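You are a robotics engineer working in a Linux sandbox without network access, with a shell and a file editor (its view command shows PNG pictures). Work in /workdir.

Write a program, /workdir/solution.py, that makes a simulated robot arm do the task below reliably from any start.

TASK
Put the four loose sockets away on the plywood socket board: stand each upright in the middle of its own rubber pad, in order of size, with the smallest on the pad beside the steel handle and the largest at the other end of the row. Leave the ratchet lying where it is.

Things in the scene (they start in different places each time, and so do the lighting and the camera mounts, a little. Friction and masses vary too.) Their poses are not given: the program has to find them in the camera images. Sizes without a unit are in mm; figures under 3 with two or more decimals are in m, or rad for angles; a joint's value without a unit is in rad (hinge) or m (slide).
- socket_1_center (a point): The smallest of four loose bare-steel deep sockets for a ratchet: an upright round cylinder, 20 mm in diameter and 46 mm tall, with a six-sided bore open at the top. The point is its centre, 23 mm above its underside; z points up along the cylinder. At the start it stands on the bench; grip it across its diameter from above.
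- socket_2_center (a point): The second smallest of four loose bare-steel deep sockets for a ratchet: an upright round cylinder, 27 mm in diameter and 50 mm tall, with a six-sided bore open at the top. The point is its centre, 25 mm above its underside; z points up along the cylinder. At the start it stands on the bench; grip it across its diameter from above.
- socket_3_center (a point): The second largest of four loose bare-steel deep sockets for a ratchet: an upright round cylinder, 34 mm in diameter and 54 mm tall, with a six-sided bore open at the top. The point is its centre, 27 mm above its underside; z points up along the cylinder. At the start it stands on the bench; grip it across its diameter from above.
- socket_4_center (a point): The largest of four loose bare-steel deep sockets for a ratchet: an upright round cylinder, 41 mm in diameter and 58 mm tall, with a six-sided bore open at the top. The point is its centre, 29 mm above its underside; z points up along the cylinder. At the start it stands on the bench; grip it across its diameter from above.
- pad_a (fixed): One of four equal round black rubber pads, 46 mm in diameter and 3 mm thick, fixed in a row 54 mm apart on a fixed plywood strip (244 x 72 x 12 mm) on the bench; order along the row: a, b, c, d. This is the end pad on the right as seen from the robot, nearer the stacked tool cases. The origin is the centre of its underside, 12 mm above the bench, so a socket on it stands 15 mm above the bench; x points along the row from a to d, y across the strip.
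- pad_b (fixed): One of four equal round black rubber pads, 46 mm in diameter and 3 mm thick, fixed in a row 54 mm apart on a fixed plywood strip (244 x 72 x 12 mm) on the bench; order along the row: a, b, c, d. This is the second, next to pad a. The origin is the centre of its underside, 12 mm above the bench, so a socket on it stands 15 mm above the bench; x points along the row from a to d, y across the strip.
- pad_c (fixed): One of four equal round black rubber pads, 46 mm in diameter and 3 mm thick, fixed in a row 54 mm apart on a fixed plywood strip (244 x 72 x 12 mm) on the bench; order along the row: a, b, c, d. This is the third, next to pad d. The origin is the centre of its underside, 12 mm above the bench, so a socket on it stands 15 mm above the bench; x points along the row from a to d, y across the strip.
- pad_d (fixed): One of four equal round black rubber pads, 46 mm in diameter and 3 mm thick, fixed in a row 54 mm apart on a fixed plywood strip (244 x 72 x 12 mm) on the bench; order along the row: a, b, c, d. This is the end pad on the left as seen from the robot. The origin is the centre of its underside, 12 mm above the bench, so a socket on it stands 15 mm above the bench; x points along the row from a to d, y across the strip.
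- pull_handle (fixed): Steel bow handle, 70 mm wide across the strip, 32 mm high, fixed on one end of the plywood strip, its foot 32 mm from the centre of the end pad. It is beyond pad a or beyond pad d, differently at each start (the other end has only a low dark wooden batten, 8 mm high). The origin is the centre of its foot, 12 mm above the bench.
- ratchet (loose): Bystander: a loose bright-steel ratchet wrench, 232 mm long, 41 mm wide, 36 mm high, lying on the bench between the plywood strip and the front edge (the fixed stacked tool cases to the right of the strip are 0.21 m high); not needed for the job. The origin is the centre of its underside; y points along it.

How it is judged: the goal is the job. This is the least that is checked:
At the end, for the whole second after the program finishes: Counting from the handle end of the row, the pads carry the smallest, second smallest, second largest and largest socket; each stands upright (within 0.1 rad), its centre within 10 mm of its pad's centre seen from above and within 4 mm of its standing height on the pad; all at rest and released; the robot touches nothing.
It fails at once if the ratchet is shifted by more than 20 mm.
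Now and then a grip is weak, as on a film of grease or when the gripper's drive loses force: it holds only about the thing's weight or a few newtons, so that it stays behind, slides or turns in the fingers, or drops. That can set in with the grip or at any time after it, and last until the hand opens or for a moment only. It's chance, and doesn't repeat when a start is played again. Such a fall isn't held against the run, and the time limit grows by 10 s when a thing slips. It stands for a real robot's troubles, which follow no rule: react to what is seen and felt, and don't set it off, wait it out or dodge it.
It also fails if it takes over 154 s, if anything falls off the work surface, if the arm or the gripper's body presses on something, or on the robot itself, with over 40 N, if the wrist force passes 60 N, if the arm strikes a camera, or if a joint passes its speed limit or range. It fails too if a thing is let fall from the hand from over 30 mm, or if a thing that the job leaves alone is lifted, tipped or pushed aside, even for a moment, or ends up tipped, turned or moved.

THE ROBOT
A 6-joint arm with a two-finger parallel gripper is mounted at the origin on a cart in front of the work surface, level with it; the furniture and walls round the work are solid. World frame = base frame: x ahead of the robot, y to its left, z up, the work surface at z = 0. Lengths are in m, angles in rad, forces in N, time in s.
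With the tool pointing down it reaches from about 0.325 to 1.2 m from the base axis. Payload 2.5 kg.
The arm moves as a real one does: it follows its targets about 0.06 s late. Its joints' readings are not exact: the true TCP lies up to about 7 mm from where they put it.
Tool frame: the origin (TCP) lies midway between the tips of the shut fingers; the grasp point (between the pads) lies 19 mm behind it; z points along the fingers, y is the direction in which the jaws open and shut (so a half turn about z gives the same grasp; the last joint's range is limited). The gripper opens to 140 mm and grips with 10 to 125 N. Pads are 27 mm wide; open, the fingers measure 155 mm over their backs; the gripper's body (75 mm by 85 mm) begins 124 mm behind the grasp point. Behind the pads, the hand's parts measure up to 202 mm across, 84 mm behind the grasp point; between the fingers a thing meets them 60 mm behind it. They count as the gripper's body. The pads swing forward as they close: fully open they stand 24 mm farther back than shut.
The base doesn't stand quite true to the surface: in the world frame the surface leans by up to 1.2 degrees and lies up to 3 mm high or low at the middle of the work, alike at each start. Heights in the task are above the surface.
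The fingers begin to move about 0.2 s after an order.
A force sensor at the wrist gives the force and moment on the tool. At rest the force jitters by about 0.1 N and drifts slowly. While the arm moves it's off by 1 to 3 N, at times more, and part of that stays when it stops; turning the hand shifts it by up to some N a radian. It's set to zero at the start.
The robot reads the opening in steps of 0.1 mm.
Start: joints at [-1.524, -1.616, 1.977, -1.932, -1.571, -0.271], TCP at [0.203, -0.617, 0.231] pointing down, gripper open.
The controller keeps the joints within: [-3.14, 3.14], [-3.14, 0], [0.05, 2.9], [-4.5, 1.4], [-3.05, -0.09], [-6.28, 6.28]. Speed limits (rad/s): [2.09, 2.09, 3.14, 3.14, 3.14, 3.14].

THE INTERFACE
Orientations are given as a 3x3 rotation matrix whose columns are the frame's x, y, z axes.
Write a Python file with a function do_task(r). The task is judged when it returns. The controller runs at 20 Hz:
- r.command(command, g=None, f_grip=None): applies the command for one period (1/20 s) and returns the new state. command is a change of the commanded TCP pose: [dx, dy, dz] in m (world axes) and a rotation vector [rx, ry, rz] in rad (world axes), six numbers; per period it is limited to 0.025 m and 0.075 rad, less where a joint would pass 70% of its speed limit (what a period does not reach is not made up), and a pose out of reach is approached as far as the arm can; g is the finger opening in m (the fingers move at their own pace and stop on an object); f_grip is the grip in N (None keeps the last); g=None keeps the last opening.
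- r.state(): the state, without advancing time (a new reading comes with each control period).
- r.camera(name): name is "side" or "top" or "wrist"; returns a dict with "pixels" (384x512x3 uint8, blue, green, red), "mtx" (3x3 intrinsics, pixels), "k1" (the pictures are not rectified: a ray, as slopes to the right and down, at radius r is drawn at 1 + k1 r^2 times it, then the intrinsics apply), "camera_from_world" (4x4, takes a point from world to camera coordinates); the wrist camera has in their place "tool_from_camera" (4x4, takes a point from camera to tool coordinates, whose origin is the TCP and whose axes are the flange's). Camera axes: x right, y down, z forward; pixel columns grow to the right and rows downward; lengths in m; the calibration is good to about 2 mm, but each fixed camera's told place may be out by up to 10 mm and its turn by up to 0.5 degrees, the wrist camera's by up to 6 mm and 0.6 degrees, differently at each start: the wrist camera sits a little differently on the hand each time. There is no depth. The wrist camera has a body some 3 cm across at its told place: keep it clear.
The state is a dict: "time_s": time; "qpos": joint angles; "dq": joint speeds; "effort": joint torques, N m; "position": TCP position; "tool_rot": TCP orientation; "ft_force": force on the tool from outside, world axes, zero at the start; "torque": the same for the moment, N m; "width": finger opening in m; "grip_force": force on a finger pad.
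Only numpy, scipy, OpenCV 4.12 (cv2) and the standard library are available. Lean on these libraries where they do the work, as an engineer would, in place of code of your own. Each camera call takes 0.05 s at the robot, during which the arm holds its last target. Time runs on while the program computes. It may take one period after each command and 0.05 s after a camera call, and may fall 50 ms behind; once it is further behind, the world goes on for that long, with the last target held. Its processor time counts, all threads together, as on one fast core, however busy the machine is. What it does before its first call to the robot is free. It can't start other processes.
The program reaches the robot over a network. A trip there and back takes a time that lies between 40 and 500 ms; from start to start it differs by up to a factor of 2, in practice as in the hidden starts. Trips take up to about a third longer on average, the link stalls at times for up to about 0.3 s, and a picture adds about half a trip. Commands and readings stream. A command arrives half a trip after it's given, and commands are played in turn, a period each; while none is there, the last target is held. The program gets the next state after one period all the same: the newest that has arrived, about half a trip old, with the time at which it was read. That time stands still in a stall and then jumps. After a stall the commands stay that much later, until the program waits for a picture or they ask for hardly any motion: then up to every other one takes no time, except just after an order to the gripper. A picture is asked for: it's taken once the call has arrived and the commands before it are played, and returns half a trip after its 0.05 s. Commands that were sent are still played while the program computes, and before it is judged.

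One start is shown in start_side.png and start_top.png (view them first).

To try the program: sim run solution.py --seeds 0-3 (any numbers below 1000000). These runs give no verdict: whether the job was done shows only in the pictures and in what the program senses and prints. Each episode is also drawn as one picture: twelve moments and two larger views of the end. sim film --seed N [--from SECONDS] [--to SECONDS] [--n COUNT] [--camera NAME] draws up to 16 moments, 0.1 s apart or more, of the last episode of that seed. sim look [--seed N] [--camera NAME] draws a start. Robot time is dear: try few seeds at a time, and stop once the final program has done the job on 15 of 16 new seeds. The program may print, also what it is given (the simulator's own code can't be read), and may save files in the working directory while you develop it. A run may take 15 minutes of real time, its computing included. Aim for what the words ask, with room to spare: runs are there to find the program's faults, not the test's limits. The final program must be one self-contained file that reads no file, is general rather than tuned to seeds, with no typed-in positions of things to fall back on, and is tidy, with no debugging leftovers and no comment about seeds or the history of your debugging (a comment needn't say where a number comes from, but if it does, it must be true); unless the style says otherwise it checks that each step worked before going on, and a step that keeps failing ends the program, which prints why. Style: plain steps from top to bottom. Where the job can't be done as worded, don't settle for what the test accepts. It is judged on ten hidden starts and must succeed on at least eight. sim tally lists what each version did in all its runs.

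View /workdir/start_side.png

View /workdir/start_top.png

```bash
cd /workdir; ls -la; sim --help; nproc; python3 -c "import cv2,scipy;print(cv2.__version__,scipy.__version__)"
```

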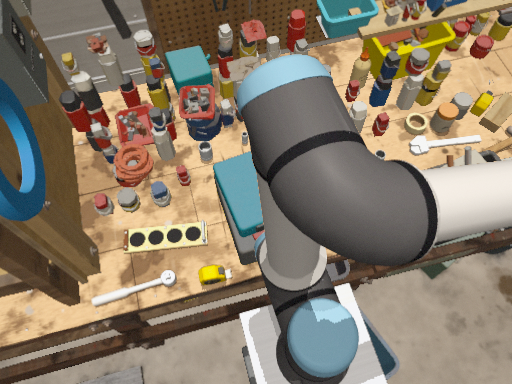

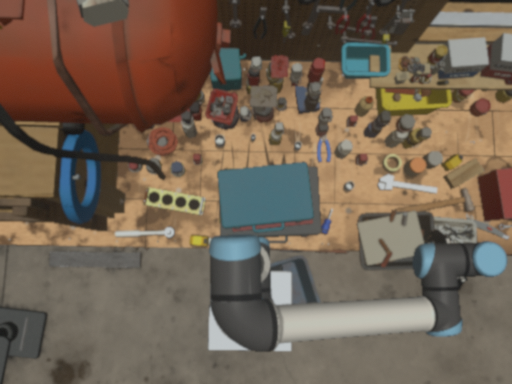

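```text
total 588
drwxr-xr-x  3 agent agent   4096 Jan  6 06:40 .
drwxr-xr-x 23 root  root    4096 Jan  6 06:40 ..
drwxr-xr-x  2 agent agent   4096 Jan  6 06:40 pics
-rw-r--r--  1 agent agent 343815 Jan  1  1970 start_side.png
-rw-r--r--  1 agent agent 243138 Jan  1  1970 start_top.png
usage: sim [-h] {run,look,film,tally} ...

positional arguments:
  {run,look,film,tally}

options:
  -h, --help            show this help message and exit
4
4.12.0 1.16.1
```

```bash
cd /workdir; sim run -h; sim look -h; sim film -h; ls pics; python3 -c "
import cv2
for n in ['side','top']:
    im=cv2.imread(f'start_{n}.png');cv2.imwrite(f'/tmp/{n}.png',cv2.resize(im,None,fx=3,fy=3,interpolation=cv2.INTER_CUBIC))
"; sim look --seed 1; sim look --seed 2 --camera wrist; python3 -c "import matplotlib"
```

View /tmp/top.png

View /tmp/side.png

```text
usage: sim run [-h] [--seeds SEEDS] [--film] program

positional arguments:
  program

options:
  -h, --help     show this help message and exit
  --seeds SEEDS
  --film
usage: sim look [-h] [--seed SEED] [--camera CAMERA]

options:
  -h, --help       show this help message and exit
  --seed SEED
  --camera CAMERA
usage: sim film [-h] [--seed SEED] [--from START] [--to STOP] [--n N]
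                [--camera CAMERA]

options:
  -h, --help       show this help message and exit
  --seed SEED
  --from START
  --to STOP
  --n N
  --camera CAMERA
picture: /workdir/pics/look_1.png
picture: /workdir/pics/look_2.png
Traceback (most recent call last):
  File "<string>", line 1, in <module>
    import matplotlib
ModuleNotFoundError: No module named 'matplotlib'
```

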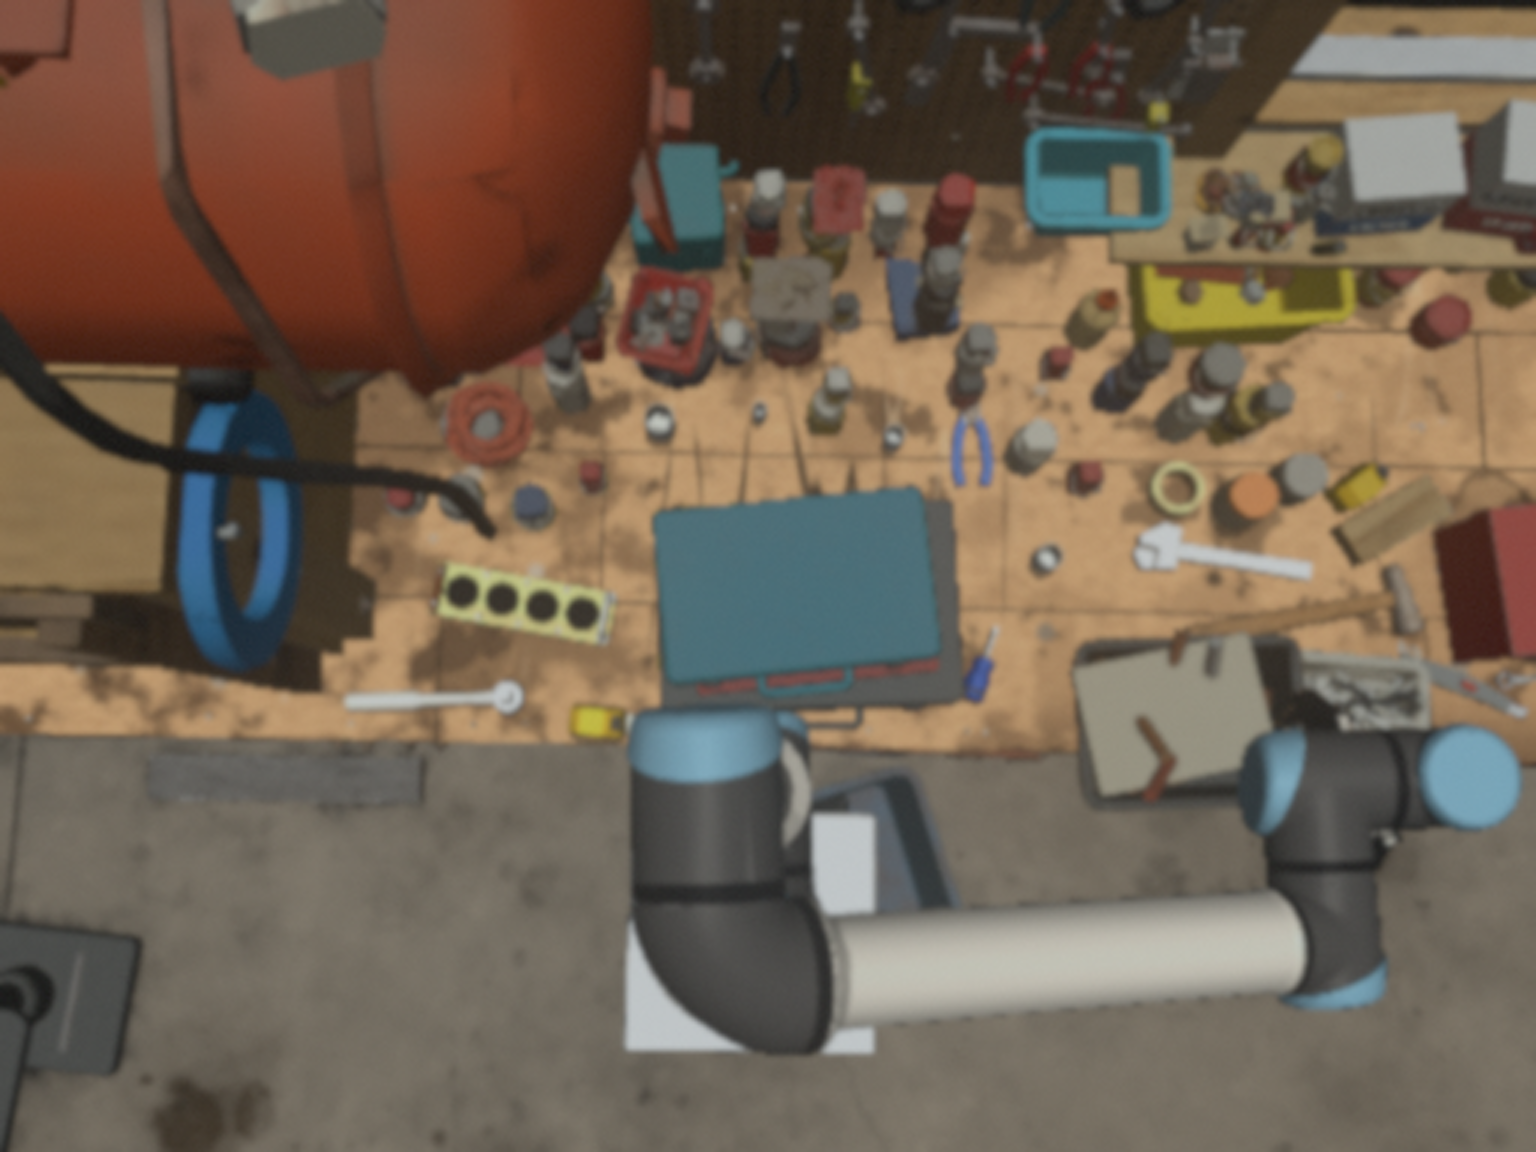

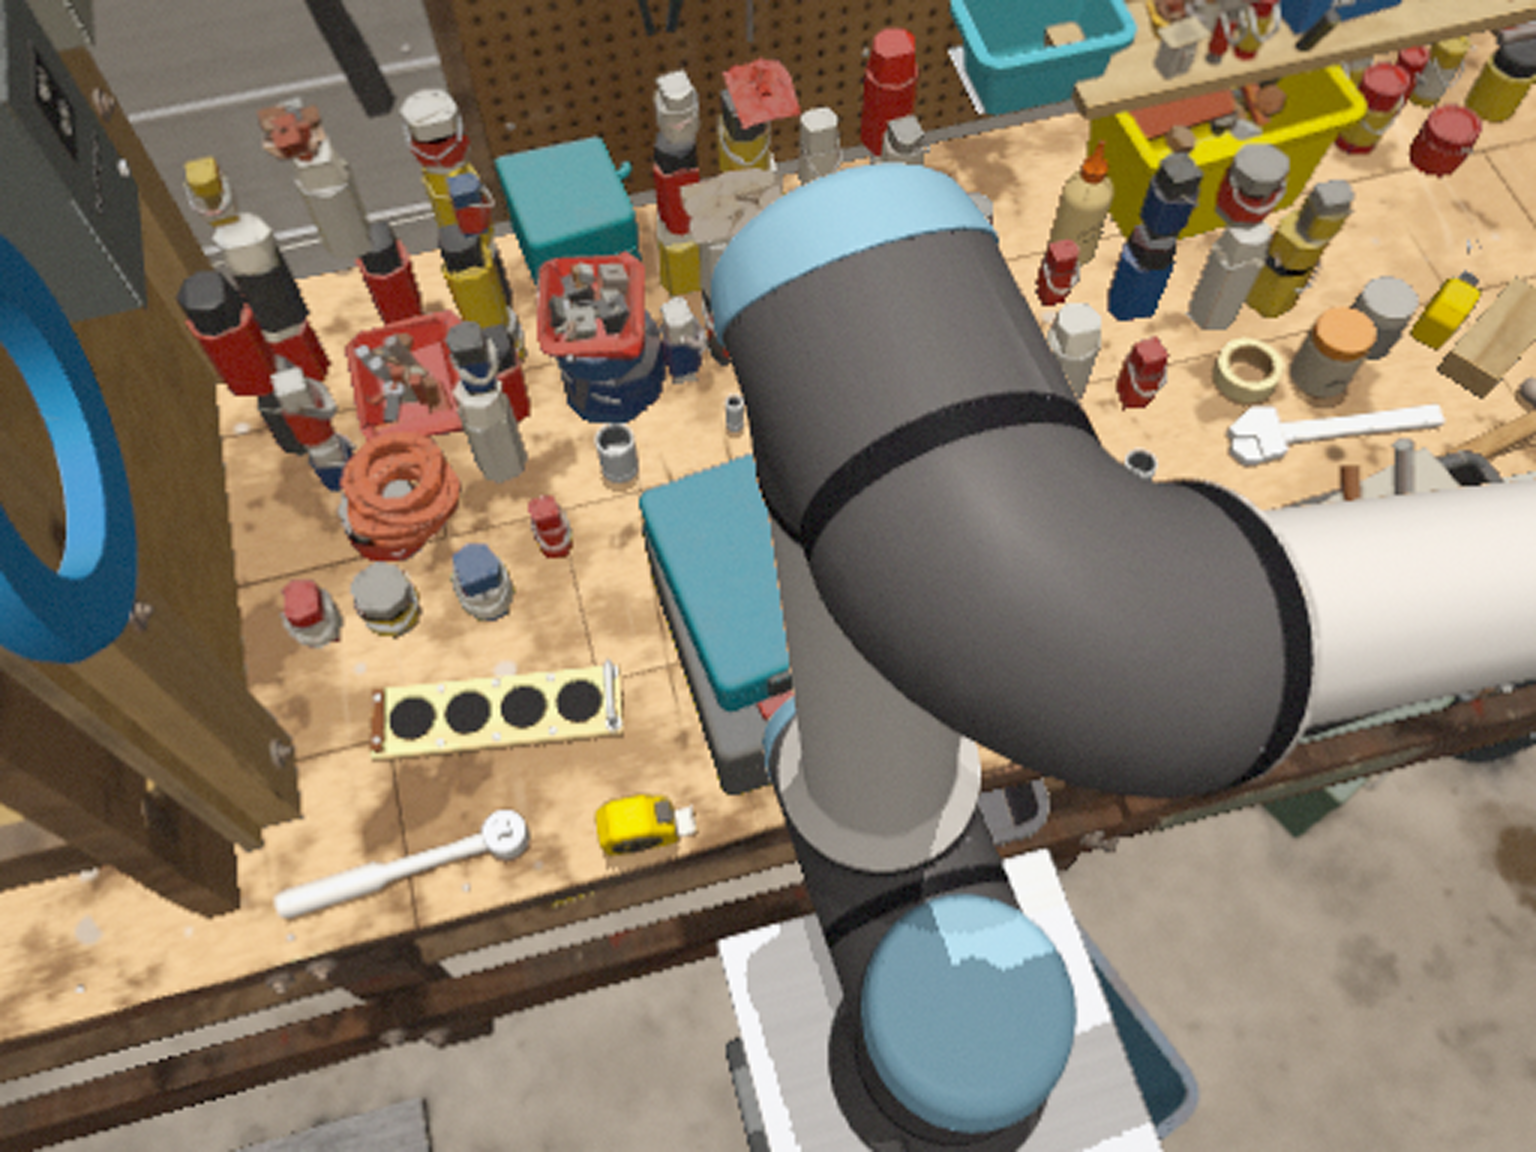

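View /workdir/pics/look_1.png

View /workdir/pics/look_2.png

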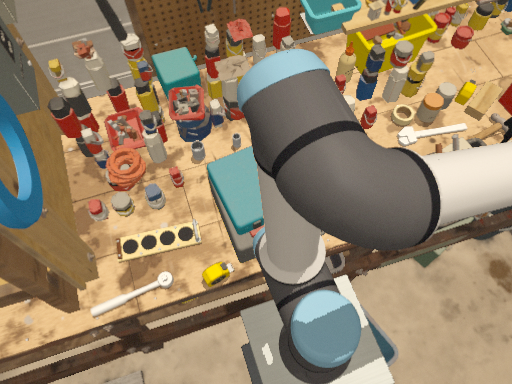

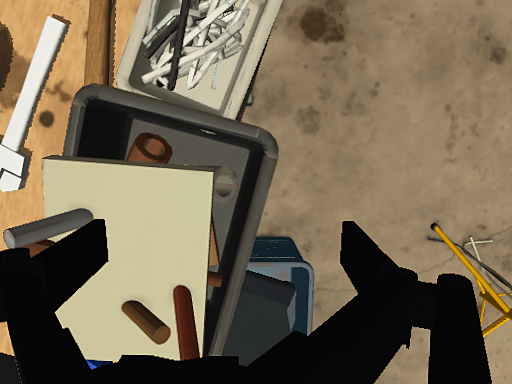

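```bash
cd /workdir; mkdir -p dev; for s in $(seq 0 11); do sim look --seed $s --camera top >/dev/null; cp pics/look_$s.png dev/top_$s.png; done
python3 -c "
import cv2,numpy as np
ims=[cv2.resize(cv2.imread(f'dev/top_{s}.png')[80:270,100:420],None,fx=2,fy=2,interpolation=cv2.INTER_CUBIC) for s in range(12)]
cv2.imwrite('/tmp/m.png',np.vstack([np.hstack(ims[i:i+3]) for i in range(0,12,3)]))"
cat > dev/p0.py <<'E'
import numpy as np, pickle
np.set_printoptions(precision=4,suppress=True)
def do_task(r):
    print(r.state())
    d={}
    for n in ['top','side','wrist']:
        c=r.camera(n); d[n]=c
        print(n,{k:v for k,v in c.items() if k!='pixels'}, r.state()['time_s'])
    pickle.dump(d,open('/workdir/dev/p0.pkl','wb'))
E
sim run dev/p0.py --seeds 0
```

View /tmp/m.png

```text
seed 0: ran (1.78 s)
  peaks (forces smoothed over 0.04 s; joint_speed as a share of its limit): {'wrist_N': 0.03, 'joint_speed': 0.0}
  printed:
    {'time_s': 0.0, 'qpos': array([-1.524 , -1.6163,  1.9774, -1.9319, -1.5708, -0.271 ]), 'dq': array([-0.    , -0.0004, -0.0004, -0.0003, -0.0009,  0.0002]), 'effort': array([ -0.6854, -39.2609, -44.9599,  -4.3152,  -0.0281,   0.0044]), 'position': array([ 0.2031, -0.6175,  0.2312]), 'tool_rot': array([[ 0.3125, -0.9499, -0.    ],
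           [-0.9499, -0.3125,  0.    ],
           [-0.    ,  0.    , -1.    ]]), 'ft_force': array([0., 0., 0.]), 'torque': array([-0.0001, -0.0011,  0.0007]), 'grip_force': 0.0, 'width': 0.13996799999999998}
    top {'mtx': array([[476.8997,   0.    , 249.5292],
           [  0.    , 476.8997, 187.9107],
           [  0.    ,   0.    ,   1.    ]]), 'k1': 0.028838030249773997, 'camera_from_world': array([[-0.0002, -1.    , -0.0086,  0.036 ],
           [-0.9878,  0.0015, -0.1558,  0.4923],
           [ 0.1558,  0.0084, -0.9878,  1.8302],
           [ 0.    ,  0.    ,  0.    ,  1.    ]])} 0.125
    side {'mtx': array([[444.8008,   0.    , 256.4268],
           [  0.    , 444.8008, 188.738 ],
           [  0.    ,   0.    ,   1.    ]]), 'k1': 0.01371852400497129, 'camera_from_world': array([[-0.3057, -0.9519, -0.0227,  0.1519],
           [-0.8333,  0.279 , -0.4772,  0.4072],
           [ 0.4606, -0.1269, -0.8785,  1.1439],
           [ 0.    ,  0.    ,  0.    ,  1.    ]])} 0.2667
    wrist {'mtx': array([[355.2143,   0.    , 256.032 ],
           [  0.    , 355.2143, 192.6259],
           [  0.    ,   0.    ,   1.    ]]), 'k1': -0.05848054531319879, 'tool_from_camera': array([[ 0.0012, -0.98  , -0.1992,  0.0655],
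           [ 1.    ,  0.0011,  0.0007,  0.0209],
           [-0.0005, -0.1992,  0.98  , -0.2237],
           [ 0.    ,  0.    ,  0.    ,  1.    ]])} 0.4417
1 run
cp: cannot stat 'pics/look_0.png': No such file or directory
[ WARN:0@0.009] global loadsave.cpp:275 findDecoder imread_('dev/top_0.png'): can't open/read file: check file path/integrity
Traceback (most recent call last):
  File "<string>", line 3, in <module>
    ims=[cv2.resize(cv2.imread(f'dev/top_{s}.png')[80:270,100:420],None,fx=2,fy=2,interpolation=cv2.INTER_CUBIC) for s in range(12)]
                    ~~~~~~~~~~~~~~~~~~~~~~~~~~~~~~^^^^^^^^^^^^^^^^
TypeError: 'NoneType' object is not subscriptable
```

```text
The path /tmp/m.png does not exist. Please provide a valid path.
```

```bash
cd /workdir; ls pics; sim look --seed 0 --camera top; sim look --seed 12 --camera top;cp pics/look_12.png dev/top_12.png
python3 -c "
import cv2,numpy as np
ims=[cv2.resize(cv2.imread(f'dev/top_{s}.png')[80:270,100:420],None,fx=2,fy=2,interpolation=cv2.INTER_CUBIC) for s in range(1,13)]
cv2.imwrite('/tmp/m.png',np.vstack([np.hstack(ims[i:i+3]) for i in range(0,12,3)]))"
```

View /tmp/m.png

```text
look_1.png
look_10.png
look_11.png
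look_12.png
look_13.png
look_14.png
look_2.png
look_3.png
look_4.png
look_5.png
look_6.png
look_7.png
look_8.png
look_9.png
picture: /workdir/pics/look_15.png
picture: /workdir/pics/look_16.png
```

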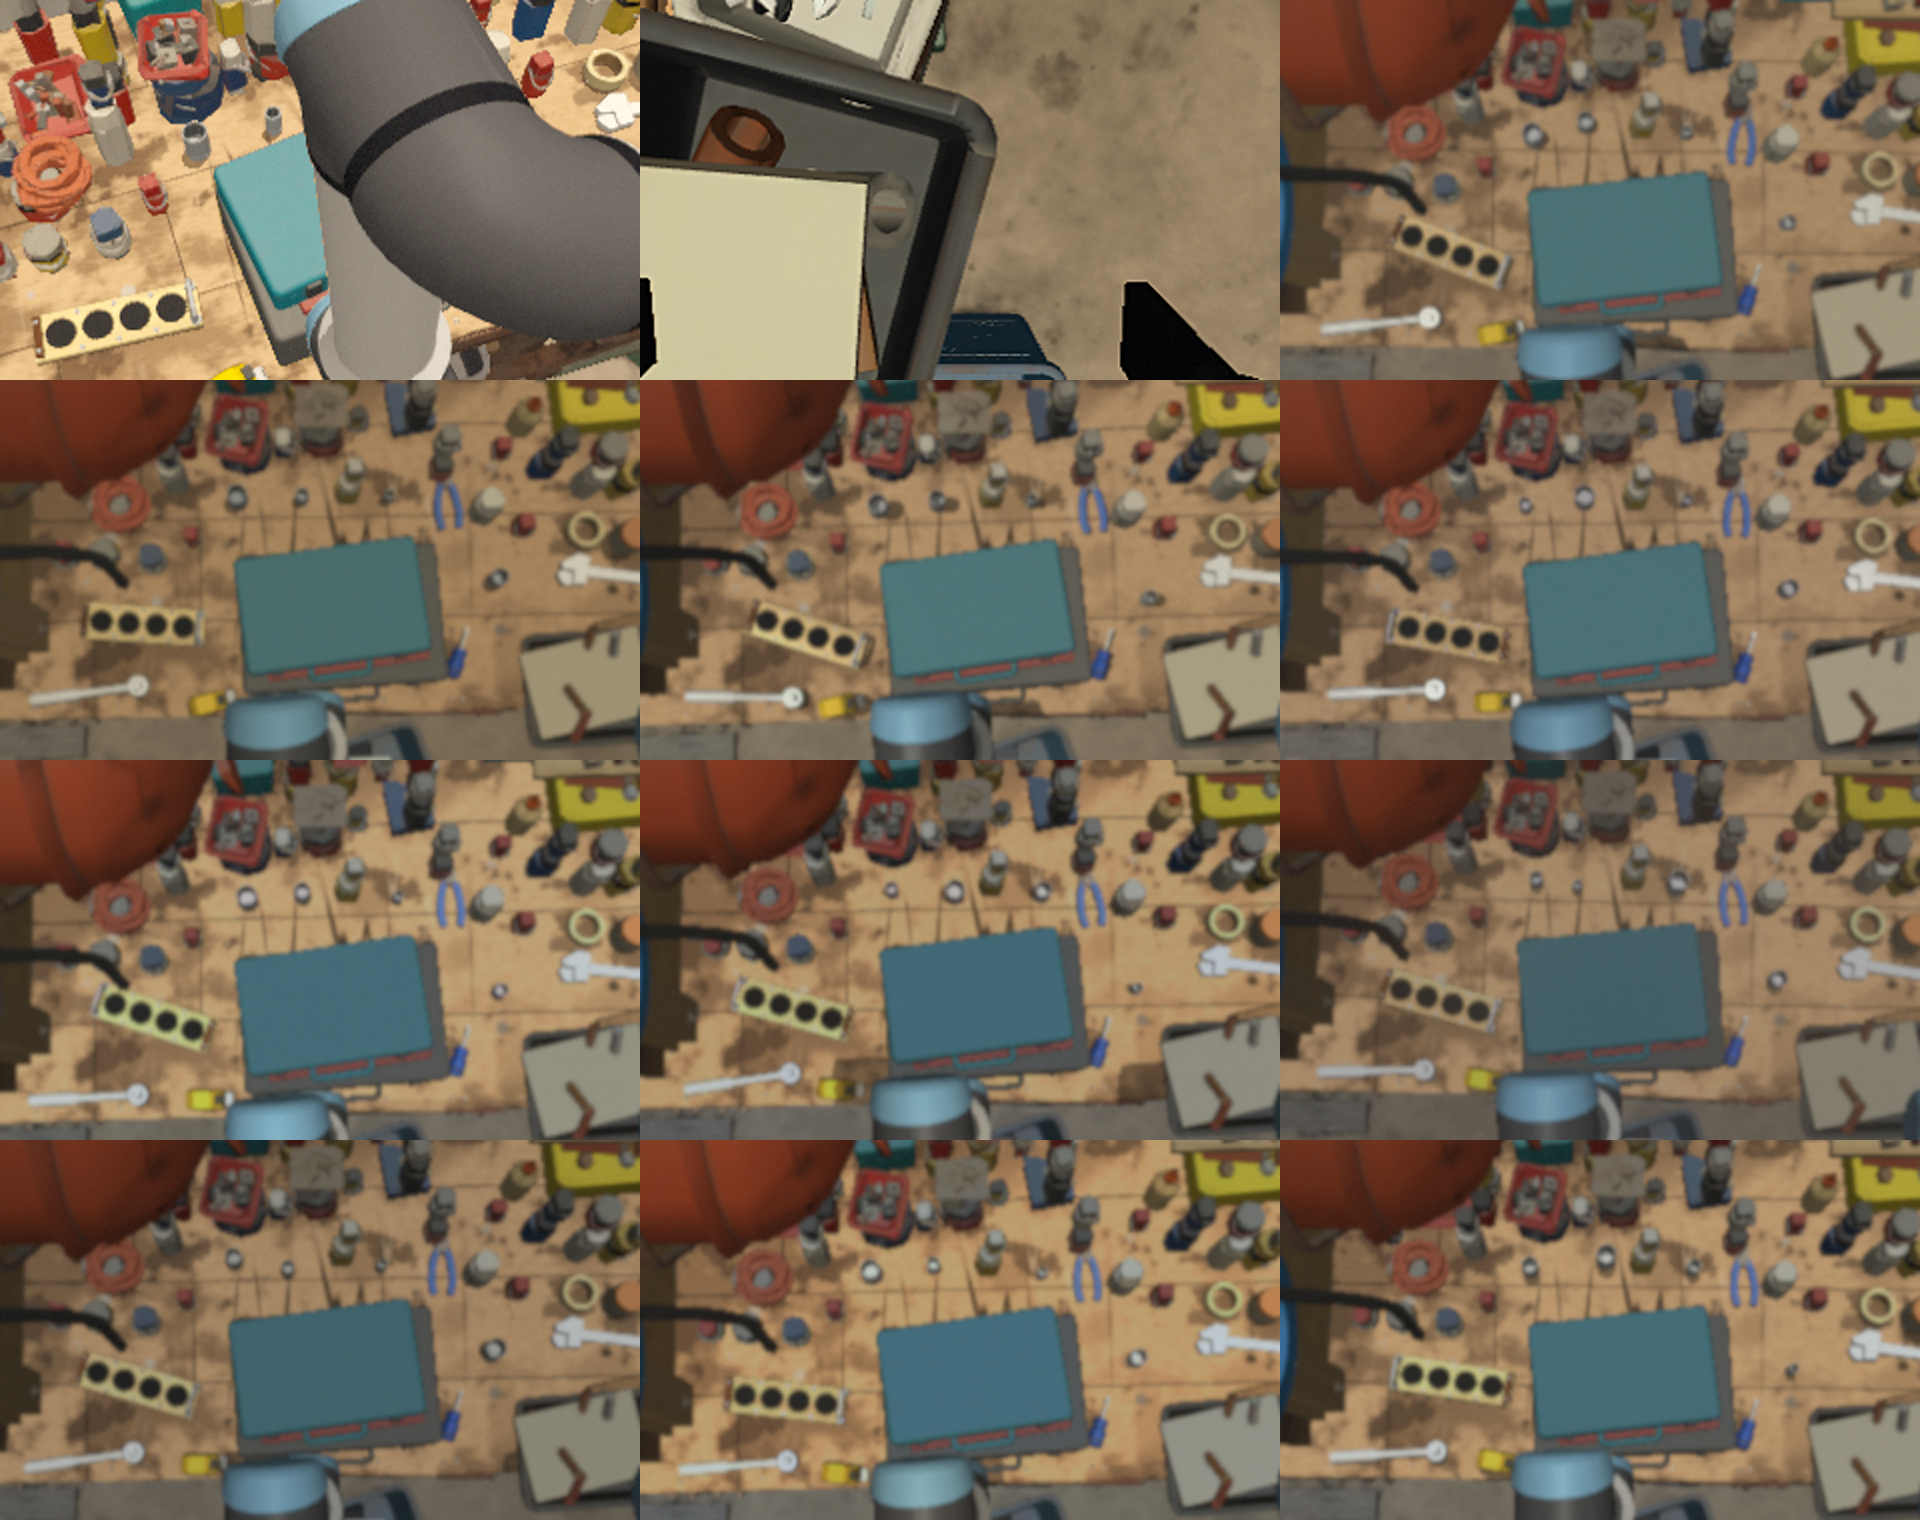

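```bash
cd /workdir; ls -t pics | head -5; ls; sim film --seed 0 --n 2 --camera foo; sim look --camera foo
cat > dev/geo.py <<'E'
import numpy as np,pickle,cv2
np.set_printoptions(precision=4,suppress=True)
def ray(c,uv,T=None):
    K=c['mtx'];p=cv2.undistortPoints(np.array([[uv]],float),K,np.array([c['k1'],0,0,0]))[0,0]
    if T is None: T=np.linalg.inv(c['camera_from_world'])
    d=T[:3,:3]@np.r_[p,1];return T[:3,3],d/np.linalg.norm(d)
def at(c,uv,z,T=None):
    o,d=ray(c,uv,T);return o+d*(z-o[2])/d[2]
def tri(rs):
    A=sum(np.eye(3)-np.outer(d,d) for o,d in rs);b=sum((np.eye(3)-np.outer(d,d))@o for o,d in rs)
    p=np.linalg.solve(A,b);return p,[round(np.linalg.norm(np.cross(p-o,d)),4) for o,d in rs]
E
python3 -c "
import sys;sys.path.insert(0,'dev')
from geo import *
d=pickle.load(open('dev/p0.pkl','rb'))
for n in ['top','side']: cv2.imwrite(f'/tmp/{n}.png',cv2.resize(d[n]['pixels'],None,fx=3,fy=3,interpolation=cv2.INTER_CUBIC)); print(np.abs(d[n]['pixels']*1.-cv2.imread(f'start_{n}.png')).mean())
for uv in [(659,423),(759,412),(893,436),(1046,558),(462,591),(582,612)]: print(at(d['top'],(uv[0]/3-.33,uv[1]/3-.33),.04))
f=lambda u:(u[0]/3-.33,u[1]/3-.33)
for n,a,b in [('s',(659,423),(615,440)),('can',(562,345),(470,340)),('tray',(667,315),(592,305)),('red',(590,468),(545,508)),('blue',(531,498),(476,560)),('white',(1038,437),(1078,318)),('r2',(1089,472),(1148,350)),('case',(657,515),(642,497)),('ring',(240,665),(70,655)),('coil',(488,420),(400,470)),('redbig',(955,190),(892,45))]: print(n,tri([ray(d['top'],f(a)),ray(d['side'],f(b))]))
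"
```

```text
look_16.png
look_15.png
look_14.png
look_13.png
look_12.png
dev
pics
start_side.png
start_top.png
19.398561265733505
36.09175788031684
[0.6826 0.1556 0.04  ]
[0.6973 0.023  0.04  ]
[ 0.6642 -0.1542  0.04  ]
[ 0.5004 -0.3506  0.04  ]
[0.4581 0.4101 0.04  ]
[0.4303 0.2533 0.04  ]
s (array([0.678 , 0.1358, 0.0324]), [np.float64(0.0212), np.float64(0.0212)])
can (array([0.7457, 0.2481, 0.1639]), [np.float64(0.0206), np.float64(0.0206)])
tray (array([0.803 , 0.1204, 0.1031]), [np.float64(0.0224), np.float64(0.0224)])
red (array([0.6172, 0.2259, 0.0352]), [np.float64(0.0213), np.float64(0.0213)])
blue (array([0.5784, 0.3045, 0.035 ]), [np.float64(0.0196), np.float64(0.0196)])
white (array([ 0.633 , -0.3559,  0.0968]), [np.float64(0.0266), np.float64(0.0266)])
r2 (array([ 0.5944, -0.4264,  0.0615]), [np.float64(0.026), np.float64(0.026)])
case (array([0.5333, 0.1315, 0.1386]), [np.float64(0.0191), np.float64(0.0191)])
ring (array([0.327 , 0.518 , 0.4626]), [np.float64(0.0197), np.float64(0.0197)])
coil (array([0.6704, 0.3519, 0.0892]), [np.float64(0.0208), np.float64(0.0208)])
redbig (array([ 0.8944, -0.2349,  0.2672]), [np.float64(0.0272), np.float64(0.0272)])
refused: cameras: side, top, wrist
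refused: cameras: side, top, wrist
```

View /tmp/top.png

View /tmp/side.png

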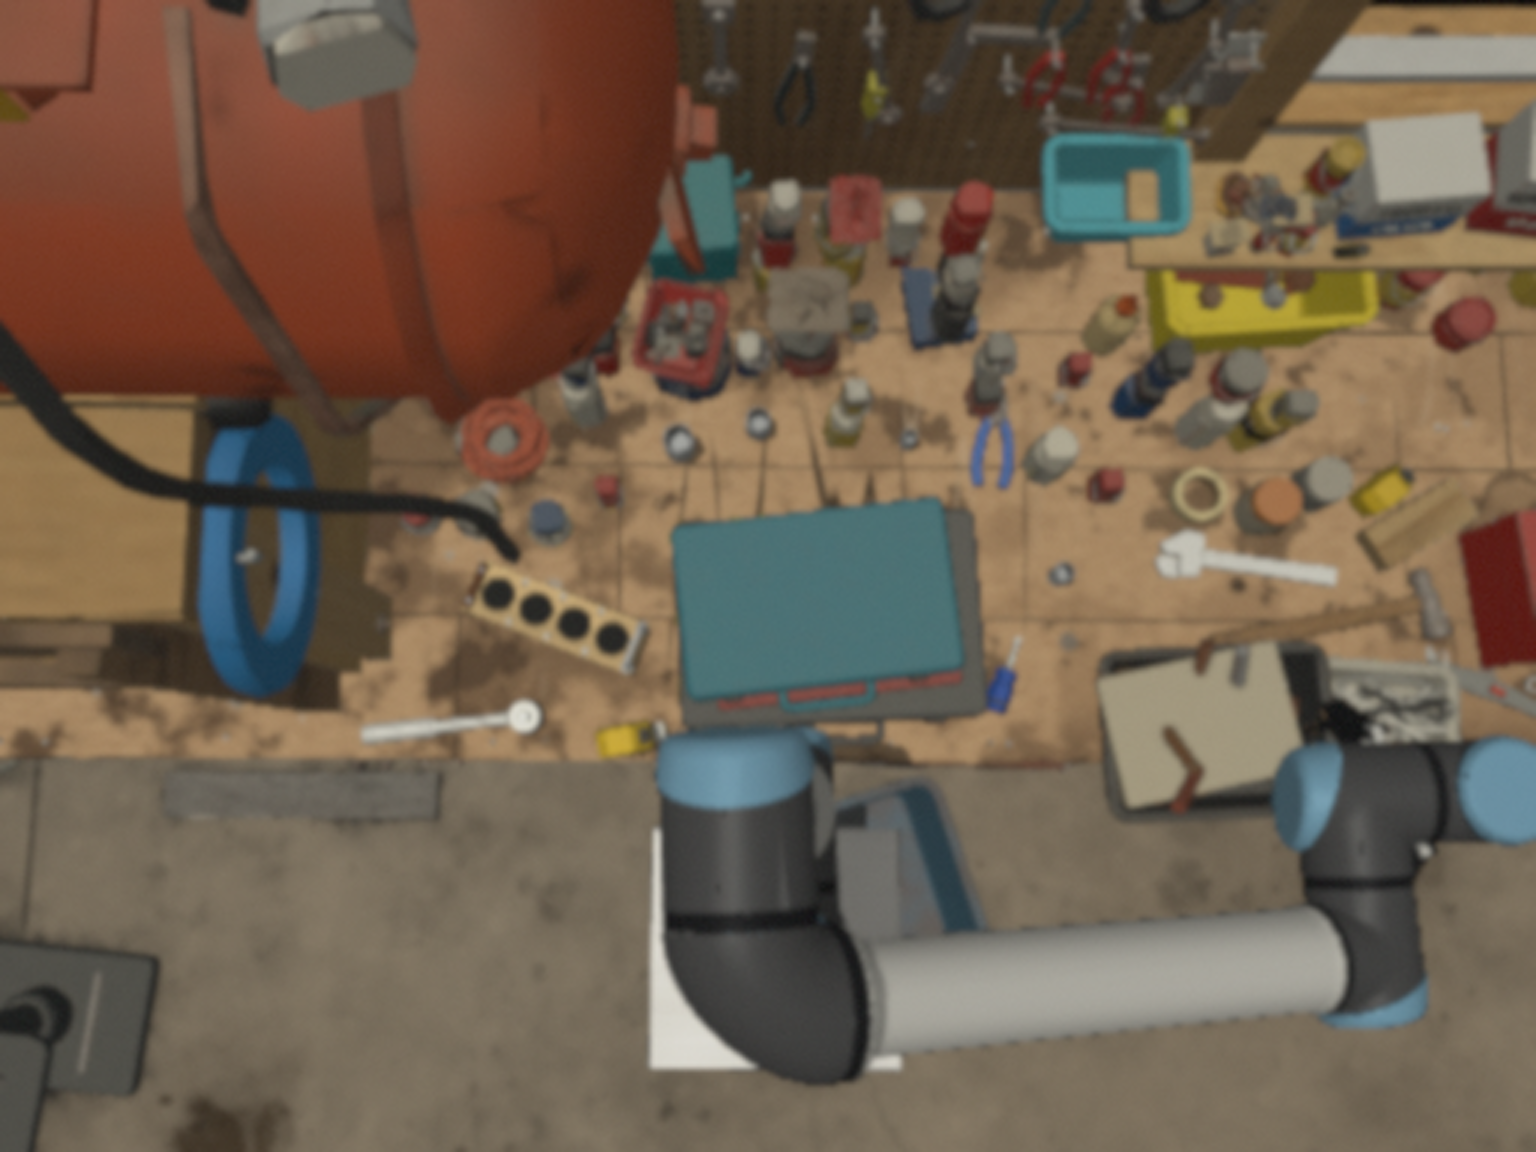

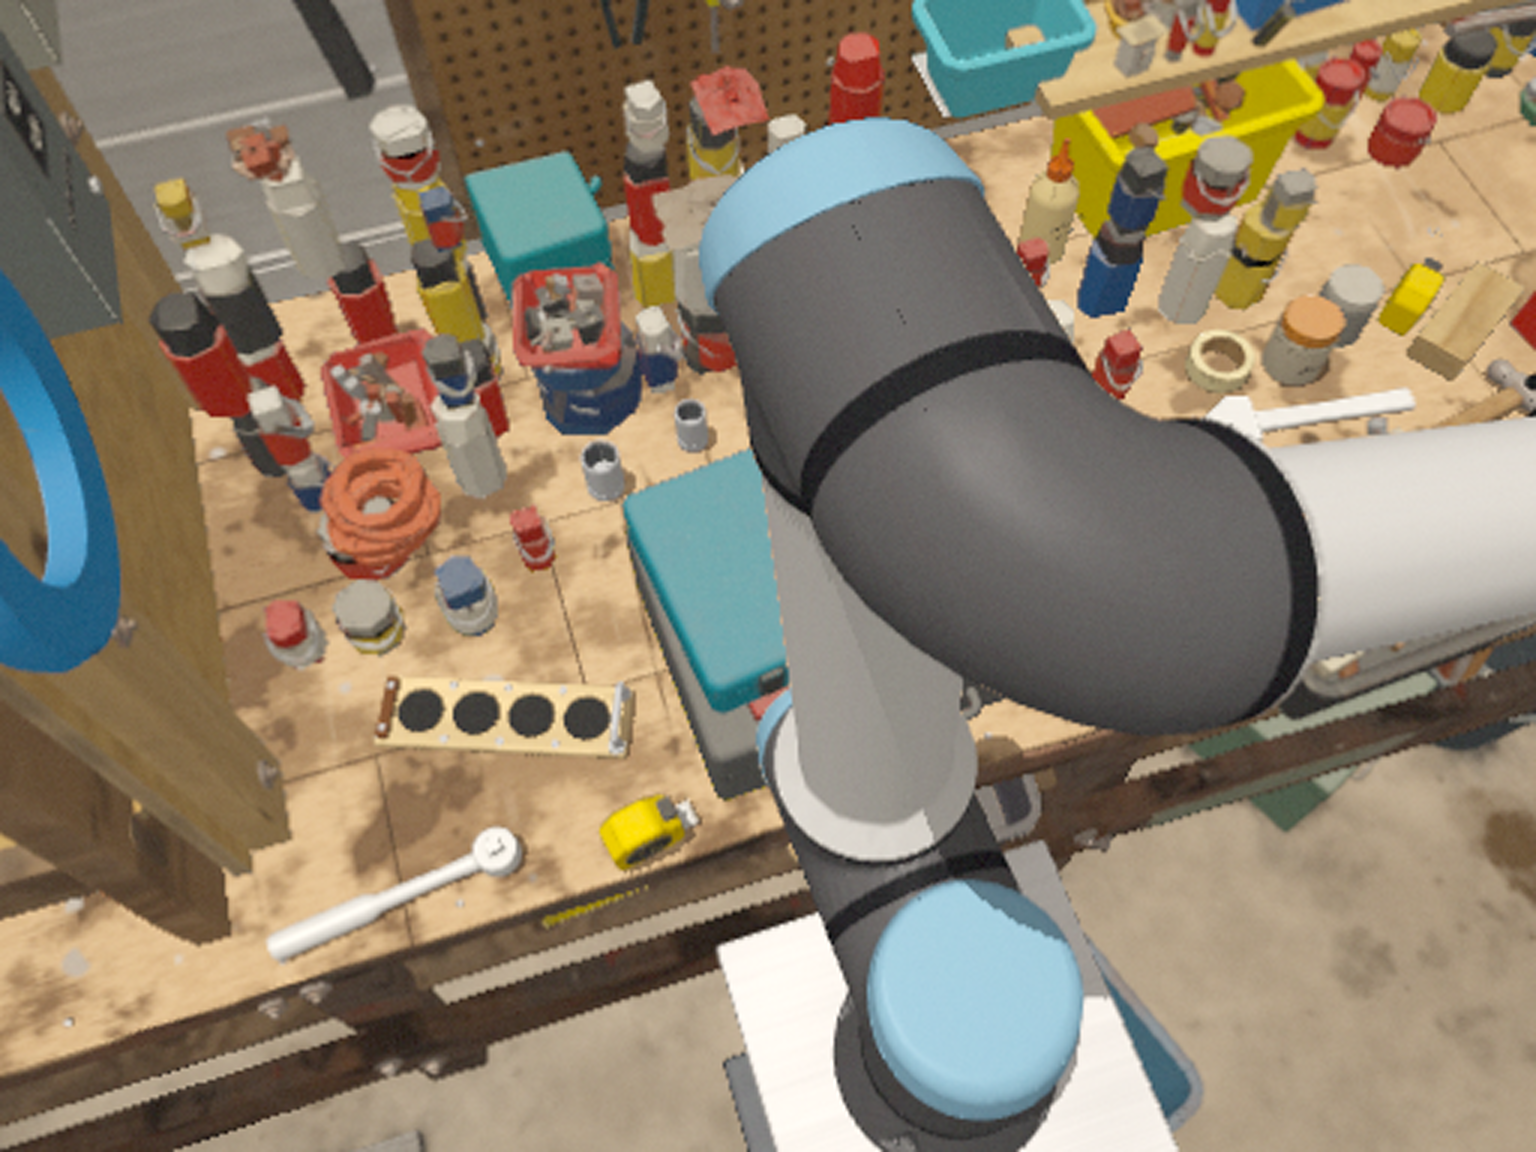

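```bash
cd /workdir; python3 -c "
import sys;sys.path.insert(0,'dev')
from geo import *
d=pickle.load(open('dev/p0.pkl','rb'))
f=lambda u:(u[0]/3-.33,u[1]/3-.33)
for n,a,b in [('s',(680,440),(602,455)),('s',(760,421),(690,411)),('pad',(497,593),(421,710)),('pad',(611,637),(586,718)),('hose',(514,555),(360,92)),('can',(577,368),(447,352)),('tray',(683,330),(567,313)),('trayc',(712,385),(617,360)),('trayc',(638,365),(520,362)),('red',(607,487),(525,520)),('blue',(547,517),(460,578)),('grey',(478,505),(363,605)),('r2',(1109,480),(1124,343)),('case',(675,530),(627,500)),('case',(692,695),(718,700)),('ring',(260,692),(50,668)),('coil',(503,438),(380,490)),('redbig',(975,198),(858,48)),('wh',(750,348),(652,320)),('blue',(1178,355),(1140,168))]: print(n,tri([ray(d['top'],f(a)),ray(d['side'],f(b))]))
for n,u,z in [('bottle base',(845,432),0),('bottletop',(856,390),.15),('can2 base',(985,405),0),('can2top',(997,348),.2),('white',(1048,468),0),('s3',(909,437),.046),('s4',(1061,573),.05),('case',(940,500),.21),('case',(962,665),.21),('lowcase',(973,510),.1),('lowcase',(985,712),.1),('bin',(1105,660),.1),('rag',(808,300),.2),('tank',(500,390),1.)]: print(n,at(d['top'],f(u),z))
"
```

```text
s (array([0.6655, 0.131 , 0.0178]), [np.float64(0.0021), np.float64(0.0021)])
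s (array([0.6932, 0.0248, 0.0127]), [np.float64(0.0032), np.float64(0.0032)])
pad (array([ 0.4665,  0.38  , -0.0406]), [np.float64(0.0005), np.float64(0.0005)])
pad (array([ 0.4064,  0.2241, -0.0426]), [np.float64(0.0002), np.float64(0.0002)])
hose (array([0.3855, 0.2164, 0.7677]), [np.float64(0.0005), np.float64(0.0005)])
can (array([0.7157, 0.249 , 0.1821]), [np.float64(0.0021), np.float64(0.0021)])
tray (array([0.7898, 0.124 , 0.1051]), [np.float64(0.0031), np.float64(0.0031)])
trayc (array([0.7189, 0.0878, 0.0976]), [np.float64(0.0045), np.float64(0.0045)])
trayc (array([0.7437, 0.1833, 0.1041]), [np.float64(0.0047), np.float64(0.0047)])
red (array([0.5953, 0.2251, 0.0457]), [np.float64(0.0024), np.float64(0.0024)])
blue (array([0.5569, 0.3034, 0.0358]), [np.float64(0.0012), np.float64(0.0012)])
grey (array([ 0.5813,  0.4055, -0.0042]), [np.float64(0.0039), np.float64(0.0039)])
r2 (array([ 0.6014, -0.4327,  0.0527]), [np.float64(0.0004), np.float64(0.0004)])
case (array([0.5179, 0.1274, 0.1534]), [np.float64(0.0011), np.float64(0.0011)])
case (array([0.3171, 0.1047, 0.1159]), [np.float64(0.0013), np.float64(0.0013)])
ring (array([0.2967, 0.4982, 0.5005]), [np.float64(0.0058), np.float64(0.0058)])
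coil (array([0.6518, 0.3547, 0.0831]), [np.float64(0.0005), np.float64(0.0005)])
redbig (array([ 0.9052, -0.2344,  0.2504]), [np.float64(0.0027), np.float64(0.0027)])
wh (array([0.7746, 0.0381, 0.077 ]), [np.float64(0.0036), np.float64(0.0036)])
blue (array([ 0.74  , -0.4962,  0.1537]), [np.float64(0.0039), np.float64(0.0039)])
bottle base [ 0.6799 -0.0932  0.    ]
bottletop [ 0.6957 -0.0985  0.15  ]
can2 base [ 0.7169 -0.283   0.    ]
can2top [ 0.7336 -0.2672  0.2   ]
white [ 0.6294 -0.3652  0.    ]
s3 [ 0.6612 -0.1746  0.046 ]
s4 [ 0.4791 -0.3672  0.05  ]
case [ 0.543  -0.1928  0.21  ]
case [ 0.3462 -0.2144  0.21  ]
lowcase [ 0.5525 -0.2483  0.1   ]
lowcase [ 0.2974 -0.2568  0.1   ]
bin [ 0.3619 -0.4074  0.1   ]
rag [ 0.7954 -0.0375  0.2   ]
tank [0.4539 0.1867 1.    ]
```

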